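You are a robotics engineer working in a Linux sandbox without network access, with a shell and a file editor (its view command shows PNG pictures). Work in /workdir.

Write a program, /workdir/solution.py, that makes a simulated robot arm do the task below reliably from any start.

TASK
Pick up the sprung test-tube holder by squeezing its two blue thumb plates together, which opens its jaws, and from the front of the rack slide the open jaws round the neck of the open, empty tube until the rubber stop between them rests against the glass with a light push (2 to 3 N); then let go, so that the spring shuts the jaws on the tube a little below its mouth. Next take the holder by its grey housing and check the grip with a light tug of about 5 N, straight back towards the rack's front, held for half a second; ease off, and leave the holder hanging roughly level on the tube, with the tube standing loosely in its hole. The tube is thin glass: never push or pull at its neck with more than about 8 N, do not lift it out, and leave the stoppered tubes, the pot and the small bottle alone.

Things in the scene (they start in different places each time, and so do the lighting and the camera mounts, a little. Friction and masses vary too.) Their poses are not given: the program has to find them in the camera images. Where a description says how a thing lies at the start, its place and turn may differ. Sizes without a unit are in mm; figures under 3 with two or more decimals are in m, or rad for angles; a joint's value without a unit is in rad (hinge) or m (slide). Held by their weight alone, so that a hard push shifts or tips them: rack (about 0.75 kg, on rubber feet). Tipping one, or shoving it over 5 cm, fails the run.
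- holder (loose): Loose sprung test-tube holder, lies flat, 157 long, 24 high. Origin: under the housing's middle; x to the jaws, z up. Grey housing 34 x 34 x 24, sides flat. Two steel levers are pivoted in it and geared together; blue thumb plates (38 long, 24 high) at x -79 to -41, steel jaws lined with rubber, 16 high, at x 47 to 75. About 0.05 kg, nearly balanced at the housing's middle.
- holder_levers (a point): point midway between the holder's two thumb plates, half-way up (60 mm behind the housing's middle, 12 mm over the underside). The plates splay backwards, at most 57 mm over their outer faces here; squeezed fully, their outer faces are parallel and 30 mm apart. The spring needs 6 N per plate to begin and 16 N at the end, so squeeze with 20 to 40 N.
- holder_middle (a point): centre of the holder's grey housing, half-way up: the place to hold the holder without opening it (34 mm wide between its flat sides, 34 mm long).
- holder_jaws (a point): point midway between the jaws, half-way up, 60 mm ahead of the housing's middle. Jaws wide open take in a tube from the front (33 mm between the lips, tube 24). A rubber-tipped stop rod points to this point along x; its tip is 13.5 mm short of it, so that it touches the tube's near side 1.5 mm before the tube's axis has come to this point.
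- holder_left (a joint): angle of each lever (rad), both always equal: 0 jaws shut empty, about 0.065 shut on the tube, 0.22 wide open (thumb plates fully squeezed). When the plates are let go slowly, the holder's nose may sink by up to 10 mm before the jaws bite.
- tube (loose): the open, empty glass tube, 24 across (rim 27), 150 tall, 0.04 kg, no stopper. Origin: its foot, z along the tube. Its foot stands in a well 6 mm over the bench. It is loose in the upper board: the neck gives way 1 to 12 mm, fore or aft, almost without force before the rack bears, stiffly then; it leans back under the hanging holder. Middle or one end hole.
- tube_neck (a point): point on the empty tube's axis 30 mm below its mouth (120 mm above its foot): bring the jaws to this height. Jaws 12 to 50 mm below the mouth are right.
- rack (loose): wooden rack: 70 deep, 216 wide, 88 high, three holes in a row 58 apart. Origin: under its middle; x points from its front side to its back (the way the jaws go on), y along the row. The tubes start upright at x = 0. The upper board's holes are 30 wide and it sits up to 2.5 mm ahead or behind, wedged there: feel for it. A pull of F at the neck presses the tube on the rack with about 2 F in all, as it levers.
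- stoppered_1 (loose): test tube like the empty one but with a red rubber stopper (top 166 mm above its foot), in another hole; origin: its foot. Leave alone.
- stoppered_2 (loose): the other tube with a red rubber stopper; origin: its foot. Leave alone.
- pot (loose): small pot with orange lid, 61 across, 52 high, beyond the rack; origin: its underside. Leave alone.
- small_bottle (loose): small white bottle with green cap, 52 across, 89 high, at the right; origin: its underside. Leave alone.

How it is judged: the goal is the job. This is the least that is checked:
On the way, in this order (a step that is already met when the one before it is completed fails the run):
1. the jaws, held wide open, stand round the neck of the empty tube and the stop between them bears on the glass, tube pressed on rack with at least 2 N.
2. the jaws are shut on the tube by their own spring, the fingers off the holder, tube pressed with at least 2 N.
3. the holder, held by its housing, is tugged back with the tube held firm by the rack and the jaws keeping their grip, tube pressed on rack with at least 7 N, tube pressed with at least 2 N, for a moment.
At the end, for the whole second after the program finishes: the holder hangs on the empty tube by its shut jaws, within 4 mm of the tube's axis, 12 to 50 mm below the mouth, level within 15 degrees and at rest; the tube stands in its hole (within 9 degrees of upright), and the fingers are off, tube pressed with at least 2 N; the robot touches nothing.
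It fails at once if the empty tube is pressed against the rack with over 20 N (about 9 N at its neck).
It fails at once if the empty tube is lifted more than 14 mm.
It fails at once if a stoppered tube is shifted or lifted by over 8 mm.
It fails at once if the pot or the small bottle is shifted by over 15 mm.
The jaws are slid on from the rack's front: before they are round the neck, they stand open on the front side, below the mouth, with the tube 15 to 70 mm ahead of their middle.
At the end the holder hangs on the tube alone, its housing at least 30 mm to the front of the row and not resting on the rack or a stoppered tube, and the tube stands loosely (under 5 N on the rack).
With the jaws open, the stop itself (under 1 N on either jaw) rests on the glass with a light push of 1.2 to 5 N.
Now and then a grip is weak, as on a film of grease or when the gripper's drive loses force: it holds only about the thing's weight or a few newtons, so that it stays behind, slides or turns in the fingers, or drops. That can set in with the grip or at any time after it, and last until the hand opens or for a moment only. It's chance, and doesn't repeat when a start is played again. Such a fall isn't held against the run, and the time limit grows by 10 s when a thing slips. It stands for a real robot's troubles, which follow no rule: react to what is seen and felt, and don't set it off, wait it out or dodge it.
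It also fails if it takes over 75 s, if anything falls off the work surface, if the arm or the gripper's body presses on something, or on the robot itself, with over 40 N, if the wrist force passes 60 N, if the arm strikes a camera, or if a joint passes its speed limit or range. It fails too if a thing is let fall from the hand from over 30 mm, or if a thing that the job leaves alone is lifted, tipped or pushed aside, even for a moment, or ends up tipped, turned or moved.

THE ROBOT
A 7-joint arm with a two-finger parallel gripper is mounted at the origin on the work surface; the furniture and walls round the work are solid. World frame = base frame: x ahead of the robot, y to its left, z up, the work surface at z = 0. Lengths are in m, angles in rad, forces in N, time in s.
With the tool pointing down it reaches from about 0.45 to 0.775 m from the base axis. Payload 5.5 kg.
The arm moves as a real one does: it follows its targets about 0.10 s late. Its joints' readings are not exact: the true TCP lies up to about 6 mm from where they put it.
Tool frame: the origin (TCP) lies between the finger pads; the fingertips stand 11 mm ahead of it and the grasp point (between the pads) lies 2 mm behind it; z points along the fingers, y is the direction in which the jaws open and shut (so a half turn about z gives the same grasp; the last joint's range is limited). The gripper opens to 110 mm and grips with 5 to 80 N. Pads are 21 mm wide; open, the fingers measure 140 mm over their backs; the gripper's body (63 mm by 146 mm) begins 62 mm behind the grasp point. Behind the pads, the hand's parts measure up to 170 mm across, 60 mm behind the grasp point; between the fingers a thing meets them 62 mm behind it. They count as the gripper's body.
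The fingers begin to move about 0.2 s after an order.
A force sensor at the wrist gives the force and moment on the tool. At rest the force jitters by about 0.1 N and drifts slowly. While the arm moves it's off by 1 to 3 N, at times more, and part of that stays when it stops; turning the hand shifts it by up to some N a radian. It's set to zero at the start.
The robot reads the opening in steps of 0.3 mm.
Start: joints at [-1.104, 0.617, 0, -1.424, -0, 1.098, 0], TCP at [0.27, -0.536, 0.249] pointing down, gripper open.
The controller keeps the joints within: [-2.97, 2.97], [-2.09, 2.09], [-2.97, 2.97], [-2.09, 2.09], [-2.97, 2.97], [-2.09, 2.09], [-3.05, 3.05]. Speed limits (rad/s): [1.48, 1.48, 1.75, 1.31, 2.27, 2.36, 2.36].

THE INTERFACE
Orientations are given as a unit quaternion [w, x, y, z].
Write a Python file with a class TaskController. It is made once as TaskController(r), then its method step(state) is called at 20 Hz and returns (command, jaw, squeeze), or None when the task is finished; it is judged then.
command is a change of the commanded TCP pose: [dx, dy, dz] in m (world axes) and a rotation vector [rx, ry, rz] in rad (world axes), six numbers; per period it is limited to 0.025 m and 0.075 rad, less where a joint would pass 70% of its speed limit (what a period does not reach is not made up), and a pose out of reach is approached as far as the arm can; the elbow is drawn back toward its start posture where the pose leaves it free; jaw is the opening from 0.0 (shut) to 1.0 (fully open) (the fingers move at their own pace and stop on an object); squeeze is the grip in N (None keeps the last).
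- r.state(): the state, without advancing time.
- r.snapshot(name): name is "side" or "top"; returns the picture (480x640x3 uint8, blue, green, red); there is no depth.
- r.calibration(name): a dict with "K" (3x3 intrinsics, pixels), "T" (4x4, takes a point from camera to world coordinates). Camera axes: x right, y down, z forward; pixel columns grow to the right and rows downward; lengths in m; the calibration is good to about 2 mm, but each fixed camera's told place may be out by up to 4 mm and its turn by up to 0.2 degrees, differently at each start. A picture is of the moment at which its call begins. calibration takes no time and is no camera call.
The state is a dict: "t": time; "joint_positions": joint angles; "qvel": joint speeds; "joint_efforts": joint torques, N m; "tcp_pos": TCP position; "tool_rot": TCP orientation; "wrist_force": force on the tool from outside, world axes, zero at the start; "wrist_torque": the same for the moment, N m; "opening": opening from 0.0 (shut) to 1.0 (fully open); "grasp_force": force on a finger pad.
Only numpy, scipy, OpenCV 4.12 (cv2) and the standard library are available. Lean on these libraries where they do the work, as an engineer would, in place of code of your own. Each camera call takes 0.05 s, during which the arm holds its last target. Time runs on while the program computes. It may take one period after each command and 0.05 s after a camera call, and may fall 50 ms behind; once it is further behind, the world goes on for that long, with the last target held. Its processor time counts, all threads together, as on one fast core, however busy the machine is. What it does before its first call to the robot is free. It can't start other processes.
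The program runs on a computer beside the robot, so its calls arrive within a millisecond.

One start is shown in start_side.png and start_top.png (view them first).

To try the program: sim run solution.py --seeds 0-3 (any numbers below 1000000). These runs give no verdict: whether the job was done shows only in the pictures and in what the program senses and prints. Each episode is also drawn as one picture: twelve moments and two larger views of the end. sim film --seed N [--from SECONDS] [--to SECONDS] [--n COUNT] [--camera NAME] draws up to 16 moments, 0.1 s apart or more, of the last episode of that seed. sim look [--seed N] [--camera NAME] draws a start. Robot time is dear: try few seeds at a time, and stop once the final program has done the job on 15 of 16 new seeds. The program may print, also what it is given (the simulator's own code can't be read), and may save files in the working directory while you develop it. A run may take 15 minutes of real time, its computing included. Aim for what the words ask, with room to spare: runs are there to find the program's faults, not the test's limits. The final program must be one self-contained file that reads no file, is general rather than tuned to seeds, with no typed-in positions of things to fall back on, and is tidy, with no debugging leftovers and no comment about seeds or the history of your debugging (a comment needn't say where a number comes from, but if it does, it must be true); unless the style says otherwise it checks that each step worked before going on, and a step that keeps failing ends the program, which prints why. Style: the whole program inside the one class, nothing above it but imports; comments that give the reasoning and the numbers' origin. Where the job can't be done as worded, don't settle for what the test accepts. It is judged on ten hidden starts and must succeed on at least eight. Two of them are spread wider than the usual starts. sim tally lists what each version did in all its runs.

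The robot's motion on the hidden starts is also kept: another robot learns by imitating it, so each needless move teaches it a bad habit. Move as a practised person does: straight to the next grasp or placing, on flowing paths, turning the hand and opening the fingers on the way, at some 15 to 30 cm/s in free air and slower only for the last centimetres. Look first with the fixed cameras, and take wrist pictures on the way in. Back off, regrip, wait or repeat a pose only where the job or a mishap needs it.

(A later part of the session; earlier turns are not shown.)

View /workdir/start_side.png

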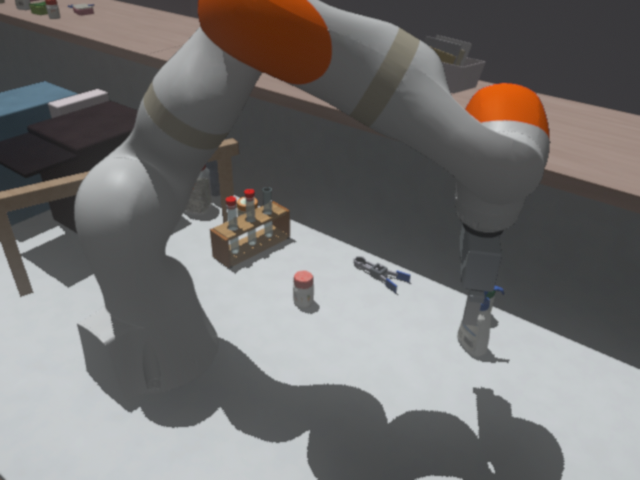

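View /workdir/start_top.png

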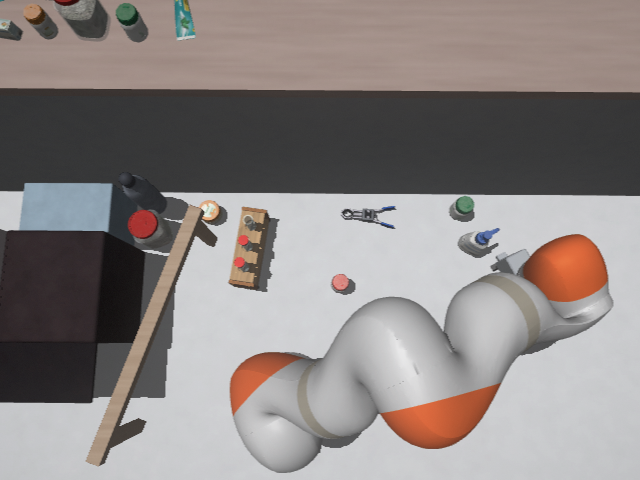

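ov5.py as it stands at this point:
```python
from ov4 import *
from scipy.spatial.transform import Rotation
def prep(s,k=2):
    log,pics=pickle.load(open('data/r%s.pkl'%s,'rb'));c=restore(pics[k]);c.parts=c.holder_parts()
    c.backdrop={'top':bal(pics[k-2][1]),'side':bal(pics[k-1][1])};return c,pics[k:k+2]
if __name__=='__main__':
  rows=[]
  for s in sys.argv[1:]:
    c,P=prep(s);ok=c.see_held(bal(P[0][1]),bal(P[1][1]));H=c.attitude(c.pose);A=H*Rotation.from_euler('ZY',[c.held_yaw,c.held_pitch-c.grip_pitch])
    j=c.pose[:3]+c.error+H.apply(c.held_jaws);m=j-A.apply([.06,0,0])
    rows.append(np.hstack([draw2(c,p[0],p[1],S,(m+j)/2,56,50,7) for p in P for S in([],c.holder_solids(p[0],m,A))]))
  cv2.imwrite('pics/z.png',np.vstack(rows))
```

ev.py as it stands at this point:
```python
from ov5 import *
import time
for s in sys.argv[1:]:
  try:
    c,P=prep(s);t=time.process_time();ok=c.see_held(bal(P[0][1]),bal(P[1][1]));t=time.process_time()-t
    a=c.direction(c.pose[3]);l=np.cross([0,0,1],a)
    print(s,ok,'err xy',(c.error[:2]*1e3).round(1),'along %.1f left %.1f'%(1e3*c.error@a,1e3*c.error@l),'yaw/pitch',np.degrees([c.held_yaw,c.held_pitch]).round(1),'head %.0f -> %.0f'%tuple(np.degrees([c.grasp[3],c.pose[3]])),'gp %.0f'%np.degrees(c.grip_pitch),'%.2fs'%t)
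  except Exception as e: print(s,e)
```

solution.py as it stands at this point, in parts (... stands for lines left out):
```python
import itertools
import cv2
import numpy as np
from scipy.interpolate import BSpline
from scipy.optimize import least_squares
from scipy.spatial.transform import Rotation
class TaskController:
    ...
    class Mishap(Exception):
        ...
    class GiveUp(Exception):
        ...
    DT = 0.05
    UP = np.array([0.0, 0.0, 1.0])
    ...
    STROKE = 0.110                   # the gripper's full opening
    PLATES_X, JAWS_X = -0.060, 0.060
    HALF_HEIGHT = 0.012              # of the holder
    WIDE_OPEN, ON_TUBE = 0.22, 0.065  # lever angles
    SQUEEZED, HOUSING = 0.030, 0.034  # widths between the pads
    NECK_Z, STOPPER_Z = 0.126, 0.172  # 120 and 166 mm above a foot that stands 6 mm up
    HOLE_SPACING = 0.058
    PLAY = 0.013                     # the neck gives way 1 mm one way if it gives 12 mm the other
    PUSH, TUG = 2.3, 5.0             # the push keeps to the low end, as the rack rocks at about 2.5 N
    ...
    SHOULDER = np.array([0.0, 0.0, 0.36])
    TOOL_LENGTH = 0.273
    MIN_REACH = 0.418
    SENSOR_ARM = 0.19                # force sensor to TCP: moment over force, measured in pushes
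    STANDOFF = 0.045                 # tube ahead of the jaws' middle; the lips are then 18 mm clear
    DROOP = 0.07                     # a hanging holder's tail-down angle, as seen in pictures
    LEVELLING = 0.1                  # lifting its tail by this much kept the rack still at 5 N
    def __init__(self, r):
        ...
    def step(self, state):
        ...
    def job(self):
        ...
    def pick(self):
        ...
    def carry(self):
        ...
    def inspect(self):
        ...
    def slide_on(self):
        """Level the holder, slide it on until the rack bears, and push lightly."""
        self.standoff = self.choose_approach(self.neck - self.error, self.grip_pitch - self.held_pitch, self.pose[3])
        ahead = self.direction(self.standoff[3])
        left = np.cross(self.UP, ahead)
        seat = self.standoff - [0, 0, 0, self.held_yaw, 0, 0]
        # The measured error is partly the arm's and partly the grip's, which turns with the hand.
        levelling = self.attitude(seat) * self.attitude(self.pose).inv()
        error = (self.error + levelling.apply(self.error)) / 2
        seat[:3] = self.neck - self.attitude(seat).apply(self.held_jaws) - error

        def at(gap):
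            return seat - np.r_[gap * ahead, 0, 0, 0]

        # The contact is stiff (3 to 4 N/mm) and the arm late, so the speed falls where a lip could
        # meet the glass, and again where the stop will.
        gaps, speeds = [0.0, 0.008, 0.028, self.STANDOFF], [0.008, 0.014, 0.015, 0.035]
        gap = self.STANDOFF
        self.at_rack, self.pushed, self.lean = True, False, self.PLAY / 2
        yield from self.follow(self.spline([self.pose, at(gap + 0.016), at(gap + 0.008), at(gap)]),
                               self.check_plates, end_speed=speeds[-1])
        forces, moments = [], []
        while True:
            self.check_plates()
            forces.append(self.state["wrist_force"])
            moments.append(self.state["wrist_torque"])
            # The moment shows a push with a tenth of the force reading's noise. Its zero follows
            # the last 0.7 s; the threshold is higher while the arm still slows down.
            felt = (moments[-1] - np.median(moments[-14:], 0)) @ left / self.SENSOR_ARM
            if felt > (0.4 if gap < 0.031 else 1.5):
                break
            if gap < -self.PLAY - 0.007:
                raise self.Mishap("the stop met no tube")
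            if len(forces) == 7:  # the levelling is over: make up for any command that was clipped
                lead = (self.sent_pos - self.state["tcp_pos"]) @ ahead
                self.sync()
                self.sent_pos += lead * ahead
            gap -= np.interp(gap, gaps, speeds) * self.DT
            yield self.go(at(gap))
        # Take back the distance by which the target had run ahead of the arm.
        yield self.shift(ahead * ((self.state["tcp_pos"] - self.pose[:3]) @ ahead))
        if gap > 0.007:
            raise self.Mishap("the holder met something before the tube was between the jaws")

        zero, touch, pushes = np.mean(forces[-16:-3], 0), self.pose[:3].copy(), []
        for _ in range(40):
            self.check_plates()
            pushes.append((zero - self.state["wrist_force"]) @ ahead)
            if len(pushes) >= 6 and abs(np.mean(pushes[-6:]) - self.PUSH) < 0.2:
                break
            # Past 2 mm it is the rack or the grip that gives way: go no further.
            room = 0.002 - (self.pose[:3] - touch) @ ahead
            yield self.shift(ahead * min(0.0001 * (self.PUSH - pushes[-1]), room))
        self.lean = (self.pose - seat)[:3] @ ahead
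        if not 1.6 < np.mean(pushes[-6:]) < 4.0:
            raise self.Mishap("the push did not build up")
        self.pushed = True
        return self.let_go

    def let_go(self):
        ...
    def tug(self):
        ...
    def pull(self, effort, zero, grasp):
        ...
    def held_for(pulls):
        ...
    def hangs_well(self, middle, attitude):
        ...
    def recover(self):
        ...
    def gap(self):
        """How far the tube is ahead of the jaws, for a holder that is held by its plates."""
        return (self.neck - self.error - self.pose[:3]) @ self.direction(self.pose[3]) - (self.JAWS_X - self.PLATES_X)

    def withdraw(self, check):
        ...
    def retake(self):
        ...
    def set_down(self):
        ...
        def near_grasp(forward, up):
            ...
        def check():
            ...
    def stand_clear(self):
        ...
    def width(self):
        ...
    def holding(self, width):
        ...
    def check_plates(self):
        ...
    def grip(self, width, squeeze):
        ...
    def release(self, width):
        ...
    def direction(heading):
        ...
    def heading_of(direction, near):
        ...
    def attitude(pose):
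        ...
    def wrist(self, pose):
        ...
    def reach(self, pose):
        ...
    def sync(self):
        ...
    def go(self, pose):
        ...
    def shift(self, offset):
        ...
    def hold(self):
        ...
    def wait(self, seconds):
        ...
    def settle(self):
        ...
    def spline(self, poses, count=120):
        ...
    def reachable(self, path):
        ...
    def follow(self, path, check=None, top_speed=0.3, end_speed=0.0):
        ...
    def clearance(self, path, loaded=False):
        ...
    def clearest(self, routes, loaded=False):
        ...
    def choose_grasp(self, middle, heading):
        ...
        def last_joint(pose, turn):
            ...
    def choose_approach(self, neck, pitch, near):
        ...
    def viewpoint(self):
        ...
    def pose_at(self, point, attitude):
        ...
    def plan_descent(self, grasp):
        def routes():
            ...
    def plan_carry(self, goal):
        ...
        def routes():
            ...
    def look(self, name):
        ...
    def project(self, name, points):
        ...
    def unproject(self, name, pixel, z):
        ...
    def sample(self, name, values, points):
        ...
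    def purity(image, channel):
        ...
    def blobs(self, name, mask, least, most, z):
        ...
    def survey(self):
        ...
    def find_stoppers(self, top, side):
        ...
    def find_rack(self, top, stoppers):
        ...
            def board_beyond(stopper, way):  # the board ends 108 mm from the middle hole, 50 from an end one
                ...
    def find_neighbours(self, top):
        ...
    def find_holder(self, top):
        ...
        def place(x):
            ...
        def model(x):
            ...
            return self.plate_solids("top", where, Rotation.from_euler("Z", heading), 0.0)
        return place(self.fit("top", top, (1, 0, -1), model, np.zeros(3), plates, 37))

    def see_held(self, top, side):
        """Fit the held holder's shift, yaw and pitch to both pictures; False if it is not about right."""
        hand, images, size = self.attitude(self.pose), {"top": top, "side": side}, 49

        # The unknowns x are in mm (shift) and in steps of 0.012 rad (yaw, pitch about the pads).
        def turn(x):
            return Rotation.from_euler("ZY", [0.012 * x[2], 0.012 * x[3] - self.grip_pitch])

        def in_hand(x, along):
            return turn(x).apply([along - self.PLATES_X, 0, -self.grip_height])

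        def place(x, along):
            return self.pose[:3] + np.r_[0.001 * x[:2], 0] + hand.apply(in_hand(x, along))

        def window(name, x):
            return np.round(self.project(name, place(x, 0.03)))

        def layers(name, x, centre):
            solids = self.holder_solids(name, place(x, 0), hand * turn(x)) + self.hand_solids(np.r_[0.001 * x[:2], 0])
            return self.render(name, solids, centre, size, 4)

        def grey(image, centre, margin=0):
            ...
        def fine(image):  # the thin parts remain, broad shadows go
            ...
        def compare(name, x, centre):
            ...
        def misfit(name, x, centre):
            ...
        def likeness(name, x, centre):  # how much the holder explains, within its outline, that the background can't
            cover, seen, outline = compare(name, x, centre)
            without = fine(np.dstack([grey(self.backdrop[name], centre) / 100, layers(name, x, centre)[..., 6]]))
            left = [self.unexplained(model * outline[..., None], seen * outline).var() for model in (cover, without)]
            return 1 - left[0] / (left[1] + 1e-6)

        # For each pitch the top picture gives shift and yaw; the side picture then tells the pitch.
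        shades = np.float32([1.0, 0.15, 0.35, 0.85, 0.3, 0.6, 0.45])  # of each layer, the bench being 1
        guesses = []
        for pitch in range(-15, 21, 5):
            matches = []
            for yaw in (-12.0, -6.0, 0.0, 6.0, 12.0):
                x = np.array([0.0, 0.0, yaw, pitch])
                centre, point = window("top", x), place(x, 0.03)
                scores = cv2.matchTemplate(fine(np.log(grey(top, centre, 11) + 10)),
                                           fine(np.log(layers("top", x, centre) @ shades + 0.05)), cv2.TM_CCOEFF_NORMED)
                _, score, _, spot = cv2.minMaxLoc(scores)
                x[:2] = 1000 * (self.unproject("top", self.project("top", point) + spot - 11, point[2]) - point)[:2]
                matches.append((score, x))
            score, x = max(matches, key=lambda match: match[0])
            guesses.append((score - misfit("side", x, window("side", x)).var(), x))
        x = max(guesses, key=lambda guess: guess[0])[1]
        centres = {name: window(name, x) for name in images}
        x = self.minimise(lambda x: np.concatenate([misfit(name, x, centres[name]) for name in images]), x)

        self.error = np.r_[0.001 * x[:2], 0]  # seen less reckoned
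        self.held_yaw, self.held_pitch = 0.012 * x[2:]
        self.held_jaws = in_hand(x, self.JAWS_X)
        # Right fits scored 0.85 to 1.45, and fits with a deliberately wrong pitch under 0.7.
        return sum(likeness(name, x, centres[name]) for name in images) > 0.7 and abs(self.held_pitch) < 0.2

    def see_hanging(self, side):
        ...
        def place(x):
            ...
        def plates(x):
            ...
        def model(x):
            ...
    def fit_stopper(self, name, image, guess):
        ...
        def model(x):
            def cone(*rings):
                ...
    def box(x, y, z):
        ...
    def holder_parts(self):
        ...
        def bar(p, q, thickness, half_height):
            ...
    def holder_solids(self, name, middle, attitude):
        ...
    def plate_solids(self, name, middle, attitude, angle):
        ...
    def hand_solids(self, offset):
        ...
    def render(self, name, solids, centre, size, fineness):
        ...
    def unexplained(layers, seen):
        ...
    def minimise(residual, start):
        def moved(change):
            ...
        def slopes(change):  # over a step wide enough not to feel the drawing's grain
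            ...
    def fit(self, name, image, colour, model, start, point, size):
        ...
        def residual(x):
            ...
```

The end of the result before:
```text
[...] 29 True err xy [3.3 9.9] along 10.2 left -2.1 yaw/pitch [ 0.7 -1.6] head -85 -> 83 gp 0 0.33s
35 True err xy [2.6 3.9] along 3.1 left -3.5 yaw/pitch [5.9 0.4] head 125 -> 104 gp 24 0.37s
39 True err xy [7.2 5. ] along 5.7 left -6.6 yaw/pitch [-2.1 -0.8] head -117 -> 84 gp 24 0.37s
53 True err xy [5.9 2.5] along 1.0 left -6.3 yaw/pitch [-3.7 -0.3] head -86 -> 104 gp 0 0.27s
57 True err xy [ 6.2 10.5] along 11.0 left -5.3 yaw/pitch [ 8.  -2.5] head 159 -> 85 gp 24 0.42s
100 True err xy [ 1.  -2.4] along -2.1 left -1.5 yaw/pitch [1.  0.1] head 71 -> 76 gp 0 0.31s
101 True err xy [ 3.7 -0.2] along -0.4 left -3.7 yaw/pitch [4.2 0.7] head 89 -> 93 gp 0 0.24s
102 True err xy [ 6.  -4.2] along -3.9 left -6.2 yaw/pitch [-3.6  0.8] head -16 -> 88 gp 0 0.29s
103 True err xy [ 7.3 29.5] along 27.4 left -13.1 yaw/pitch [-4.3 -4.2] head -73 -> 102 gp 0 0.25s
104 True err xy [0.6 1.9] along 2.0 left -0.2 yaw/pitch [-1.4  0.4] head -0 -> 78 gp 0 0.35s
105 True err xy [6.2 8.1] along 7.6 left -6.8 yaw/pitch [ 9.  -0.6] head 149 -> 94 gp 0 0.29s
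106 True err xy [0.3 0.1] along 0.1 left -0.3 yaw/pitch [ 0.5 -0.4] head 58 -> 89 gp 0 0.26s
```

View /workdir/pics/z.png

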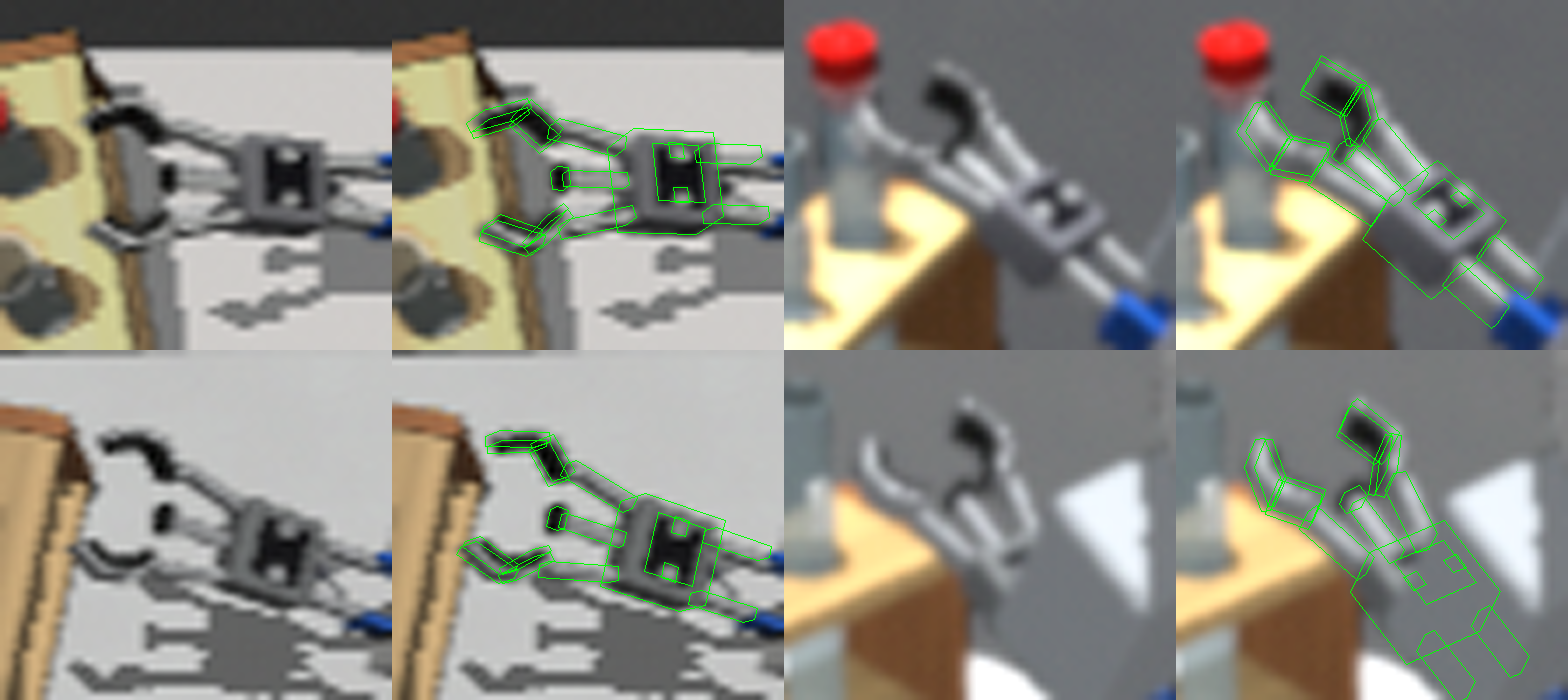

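```bash
cd /workdir && export OMP_NUM_THREADS=1 OPENBLAS_NUM_THREADS=1; cat > bias.py <<'F'
from ov5 import *
np.set_printoptions(precision=3,suppress=True,linewidth=150)
A=[];b=[];Y=[]
for s in '5 6 7 8 9 10 11 18 29 35 39 53 57 100 101 102 104 105 106'.split():
    c,P=prep(s);c.see_held(bal(P[0][1]),bal(P[1][1]))
    a=c.direction(c.pose[3]);l=np.cross([0,0,1],a);g=c.direction(c.grasp[3]);gl=np.cross([0,0,1],g)
    A+=[[*l[:2],0,0,0],[*a[:2],*-g[:2],1]];b+=[1e3*c.error@l,1e3*c.error@a];Y.append([*-gl[:2],np.degrees(c.held_yaw)])
    print(s,c.grasp[:2],c.cameras['top']['T'][:3,3],c.cameras['top']['K'][:2,2],c.cameras['side']['K'][:2,2])
print(c.cameras['top']['T'],c.cameras['top']['K'],c.cameras['side']['T'])
A=np.array(A);b=np.array(b)
A2=np.c_[A[:,:2]+A[:,2:4],A[:,4]]
for M in(A,A2):
  x=np.linalg.lstsq(M,b,rcond=None)[0];print(x,(M@x-b)[::2].std(),(M@x-b)[1::2].std())
Y=np.array(Y);x=np.linalg.lstsq(Y[:,:2],Y[:,2],rcond=None)[0];print(x,(Y[:,:2]@x-Y[:,2]).std())
F
python3 bias.py; python3 - <<'F'
import pickle,numpy as np
log,pics=pickle.load(open('/workdir/data/r103.pkl','rb'))
for p in pics: print(p[0],p[2],p[3].get('grasp'))
F
```

```text
5 [ 0.406 -0.37 ] [ 0.158 -0.085  1.49 ] [319.047 243.476] [318.754 240.931]
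6 [ 0.499 -0.185] [ 0.168 -0.104  1.49 ] [319.047 243.476] [319.184 240.588]
7 [ 0.418 -0.133] [ 0.183 -0.074  1.46 ] [319.047 243.476] [318.36  241.999]
8 [ 0.379 -0.333] [ 0.158 -0.081  1.48 ] [319.047 243.476] [320.242 242.368]
9 [ 0.438 -0.194] [ 0.15  -0.09   1.486] [319.047 243.476] [317.452 243.198]
10 [ 0.353 -0.233] [ 0.169 -0.087  1.494] [319.047 243.476] [318.447 241.583]
11 [ 0.504 -0.346] [ 0.162 -0.086  1.461] [319.047 243.476] [319.417 239.781]
18 [ 0.465 -0.256] [ 0.152 -0.097  1.487] [319.047 243.476] [318.88  241.602]
29 [ 0.504 -0.01 ] [ 0.181 -0.092  1.478] [319.047 243.476] [319.725 241.506]
35 [ 0.463 -0.411] [ 0.175 -0.088  1.477] [319.047 243.476] [319.278 243.213]
39 [ 0.389 -0.214] [ 0.171 -0.1    1.484] [319.047 243.476] [319.154 242.065]
53 [ 0.533 -0.095] [ 0.164 -0.114  1.477] [319.047 243.476] [319.974 240.705]
57 [ 0.529 -0.331] [ 0.157 -0.094  1.474] [319.047 243.476] [319.348 241.113]
100 [ 0.411 -0.174] [ 0.148 -0.079  1.478] [319.047 243.476] [318.269 242.447]
101 [ 0.45  -0.312] [ 0.163 -0.075  1.495] [319.047 243.476] [319.361 241.755]
102 [ 0.37  -0.302] [ 0.185 -0.096  1.487] [319.047 243.476] [319.539 244.741]
104 [ 0.366 -0.257] [ 0.158 -0.108  1.457] [319.047 243.476] [319.498 242.079]
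105 [ 0.534 -0.196] [ 0.168 -0.075  1.483] [319.047 243.476] [320.499 243.745]
106 [ 0.322 -0.291] [ 0.148 -0.108  1.463] [319.047 243.476] [318.847 242.056]
[[ 0.017 -0.982  0.19   0.148]
 [-1.    -0.018 -0.004 -0.108]
 [ 0.007 -0.19  -0.982  1.463]
 [ 0.     0.     0.     1.   ]] [[512.91    0.    319.047]
 [  0.    512.91  243.476]
 [  0.      0.      1.   ]] [[ 0.599 -0.439  0.67  -0.468]
 [-0.8   -0.346  0.489 -0.753]
 [ 0.017 -0.829 -0.559  0.826]
 [ 0.     0.     0.     1.   ]]
[ 3.471  8.88   4.676  3.639 -5.068] 2.1459019922566434 3.04309387165736
[ 3.791  3.812 -0.125] 2.23913792412449 3.1172980257179086
[3.495 4.424] 2.5398284003059652
top pick/survey/look None
side pick/survey/look None
top inspect/look [ 0.50324997 -0.22367359  0.018      -1.26787687  0.          0.        ]
side inspect/look [ 0.50324997 -0.22367359  0.018      -1.26787687  0.          0.        ]
top pick/survey/look [ 0.50324997 -0.22367359  0.018      -1.26787687  0.          0.        ]
side pick/survey/look [ 0.50324997 -0.22367359  0.018      -1.26787687  0.          0.        ]
top inspect/look [ 0.50816401 -0.22202675  0.018      -1.32195941  0.          0.        ]
side inspect/look [ 0.50816401 -0.22202675  0.018      -1.32195941  0.          0.        ]
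top pick/survey/look [ 0.50816401 -0.22202675  0.018      -1.32195941  0.          0.        ]
side pick/survey/look [ 0.50816401 -0.22202675  0.018      -1.32195941  0.          0.        ]
top inspect/look [ 0.51224531 -0.22064148  0.018      -1.3770226   0.          0.        ]
side inspect/look [ 0.51224531 -0.22064148  0.018      -1.3770226   0.          0.        ]
top pick/survey/look [ 0.51224531 -0.22064148  0.018      -1.3770226   0.          0.        ]
side pick/survey/look [ 0.51224531 -0.22064148  0.018      -1.3770226   0.          0.        ]
top inspect/look [ 0.51607699 -0.22000823  0.018      -1.42785571  0.          0.        ]
side inspect/look [ 0.51607699 -0.22000823  0.018      -1.42785571  0.          0.        ]
```

```bash
cd /workdir && export OMP_NUM_THREADS=1 OPENBLAS_NUM_THREADS=1; python3 - <<'F'
s=open('solution.py').read()
def rep(a,b):
    global s
    assert s.count(a)==1,a
    s=s.replace(a,b)
rep('''        # The unknowns x are in mm (shift) and in steps of 0.012 rad (yaw, pitch about the pads).
''','''        # The unknowns x are in mm (ahead, left) and in steps of 0.012 rad (yaw, pitch about the pads).
        # The fingers centre the holder sideways, so a shift that way is the arm's error. A shift
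        # ahead is as much its error here as at the grasp, where it went into the grip.
        def arm_error(x):
            return 0.001 * Rotation.from_euler("Z", self.pose[3]).apply([x[0] / 2, x[1], 0])

''')
rep("[along - self.PLATES_X, 0, -self.grip_height])\n\n        def place","[along - self.PLATES_X + 0.001 * x[0] / 2, 0, -self.grip_height])\n\n        def place")
rep("return self.pose[:3] + np.r_[0.001 * x[:2], 0] + hand.apply","return self.pose[:3] + arm_error(x) + hand.apply")
rep('''        def window(name, x):
            return np.round(self.project(name, place(x, 0.03)))
''','''        def pixel(name, x):
            return self.project(name, place(x, 0.03))
''')
rep("self.hand_solids(np.r_[0.001 * x[:2], 0])","self.hand_solids(arm_error(x))")
rep('''                centre, point = window("top", x), place(x, 0.03)
''','''                centre = pixel("top", x)
''')
rep('''                x[:2] = 1000 * (self.unproject("top", self.project("top", point) + spot - 11, point[2]) - point)[:2]
''','''                per_mm = np.array([pixel("top", x + e) - centre for e in np.eye(2, 4)]).T
                x[:2] = np.linalg.solve(per_mm, np.subtract(spot, 11))
''')
rep('misfit("side", x, window("side", x))','misfit("side", x, pixel("side", x).round())')
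rep('centres = {name: window(name, x) for','centres = {name: pixel(name, x).round() for')
rep('''                centre = pixel("top", x)
''','''                centre = pixel("top", x).round()
''')
rep('pixel("top", x + e) - centre for','pixel("top", x + e) - pixel("top", x) for')
rep("self.error = np.r_[0.001 * x[:2], 0]  # seen less reckoned","self.error = arm_error(x)  # seen less reckoned")
rep('''        # The measured error is partly the arm's and partly the grip's, which turns with the hand.
        levelling = self.attitude(seat) * self.attitude(self.pose).inv()
        error = (self.error + levelling.apply(self.error)) / 2
        seat[:3] = self.neck - self.attitude(seat).apply(self.held_jaws) - error
''','''        seat[:3] = self.neck - self.attitude(seat).apply(self.held_jaws) - self.error
''')
rep('''        return (self.neck - self.error - self.pose[:3]) @ self.direction(self.pose[3]) - (self.JAWS_X - self.PLATES_X)
''','''        jaws = self.pose[:3] + self.error + self.attitude(self.pose).apply(self.held_jaws)
        return (self.neck - jaws) @ self.direction(self.pose[3])
''')
open('solution.py','w').write(s)
F
python3 ev.py 5 6 7 8 9 10 11 18 29 35 39 53 57 100 101 102 103 104 105 106; python3 ov5.py 103 57 18
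```

View /workdir/pics/z.png

```text
5 True err xy [ 2.7 -0.2] along 0.1 left -2.7 yaw/pitch [-2.9  1.3] head 8 -> 83 gp 0 0.38s
6 True err xy [3.3 5.1] along 5.4 left -3.0 yaw/pitch [-4.5  0.2] head -120 -> -274 gp 0 0.28s
7 True err xy [ 1.6 -1. ] along -1.0 left -1.6 yaw/pitch [1.5 1.5] head 85 -> 90 gp 0 0.37s
8 True err xy [ 5.7 -1.3] along -2.2 left -5.4 yaw/pitch [2.1 0.8] head 12 -> 99 gp 0 0.32s
9 True err xy [ 3.7 -0.1] along -0.7 left -3.6 yaw/pitch [-4.5  1.7] head 27 -> 99 gp 0 0.30s
10 True err xy [0.9 3.9] along 4.0 left -0.4 yaw/pitch [-6.8  0.4] head -31 -> 82 gp 0 0.27s
11 True err xy [-2.   0.2] along -0.2 left 2.0 yaw/pitch [3.8 0.9] head 128 -> 78 gp 8 0.33s
18 True err xy [1.6 4.2] along 4.3 left -1.3 yaw/pitch [10.3  0.9] head 166 -> 86 gp 0 0.38s
29 True err xy [1.  4.9] along 5.0 left -0.4 yaw/pitch [-0.1 -0.6] head -85 -> 83 gp 0 0.27s
35 True err xy [2.2 1.9] along 1.3 left -2.6 yaw/pitch [5.4 1.2] head 125 -> 104 gp 24 0.36s
39 True err xy [5.2 2.1] along 2.7 left -5.0 yaw/pitch [-2.8  0.2] head -117 -> 84 gp 24 0.37s
53 True err xy [6.  2.1] along 0.5 left -6.3 yaw/pitch [-3.7 -0.2] head -86 -> 104 gp 0 0.27s
57 True err xy [7.3 4.7] along 5.3 left -6.9 yaw/pitch [ 8.4 -0.5] head 159 -> 85 gp 24 0.31s
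100 True err xy [ 1.2 -1.3] along -1.0 left -1.5 yaw/pitch [ 0.9 -0. ] head 71 -> 76 gp 0 0.26s
101 True err xy [5.1 0.3] along -0.0 left -5.2 yaw/pitch [4.9 0.7] head 89 -> 93 gp 0 0.39s
102 True err xy [ 6.5 -2.2] along -1.9 left -6.6 yaw/pitch [-3.4  0.4] head -16 -> 88 gp 0 0.28s
103 True err xy [ 2.1 14. ] along 13.2 left -4.9 yaw/pitch [-8.  -0.3] head -73 -> 102 gp 0 0.25s
104 True err xy [0.6 1. ] along 1.1 left -0.4 yaw/pitch [-1.2  0.4] head -0 -> 78 gp 0 0.28s
105 True err xy [6.7 4.3] along 3.8 left -7.1 yaw/pitch [8.9 0.1] head 149 -> 94 gp 0 0.29s
106 True err xy [0.2 0.1] along 0.1 left -0.2 yaw/pitch [ 0.4 -0.4] head 58 -> 89 gp 0 0.28s
```

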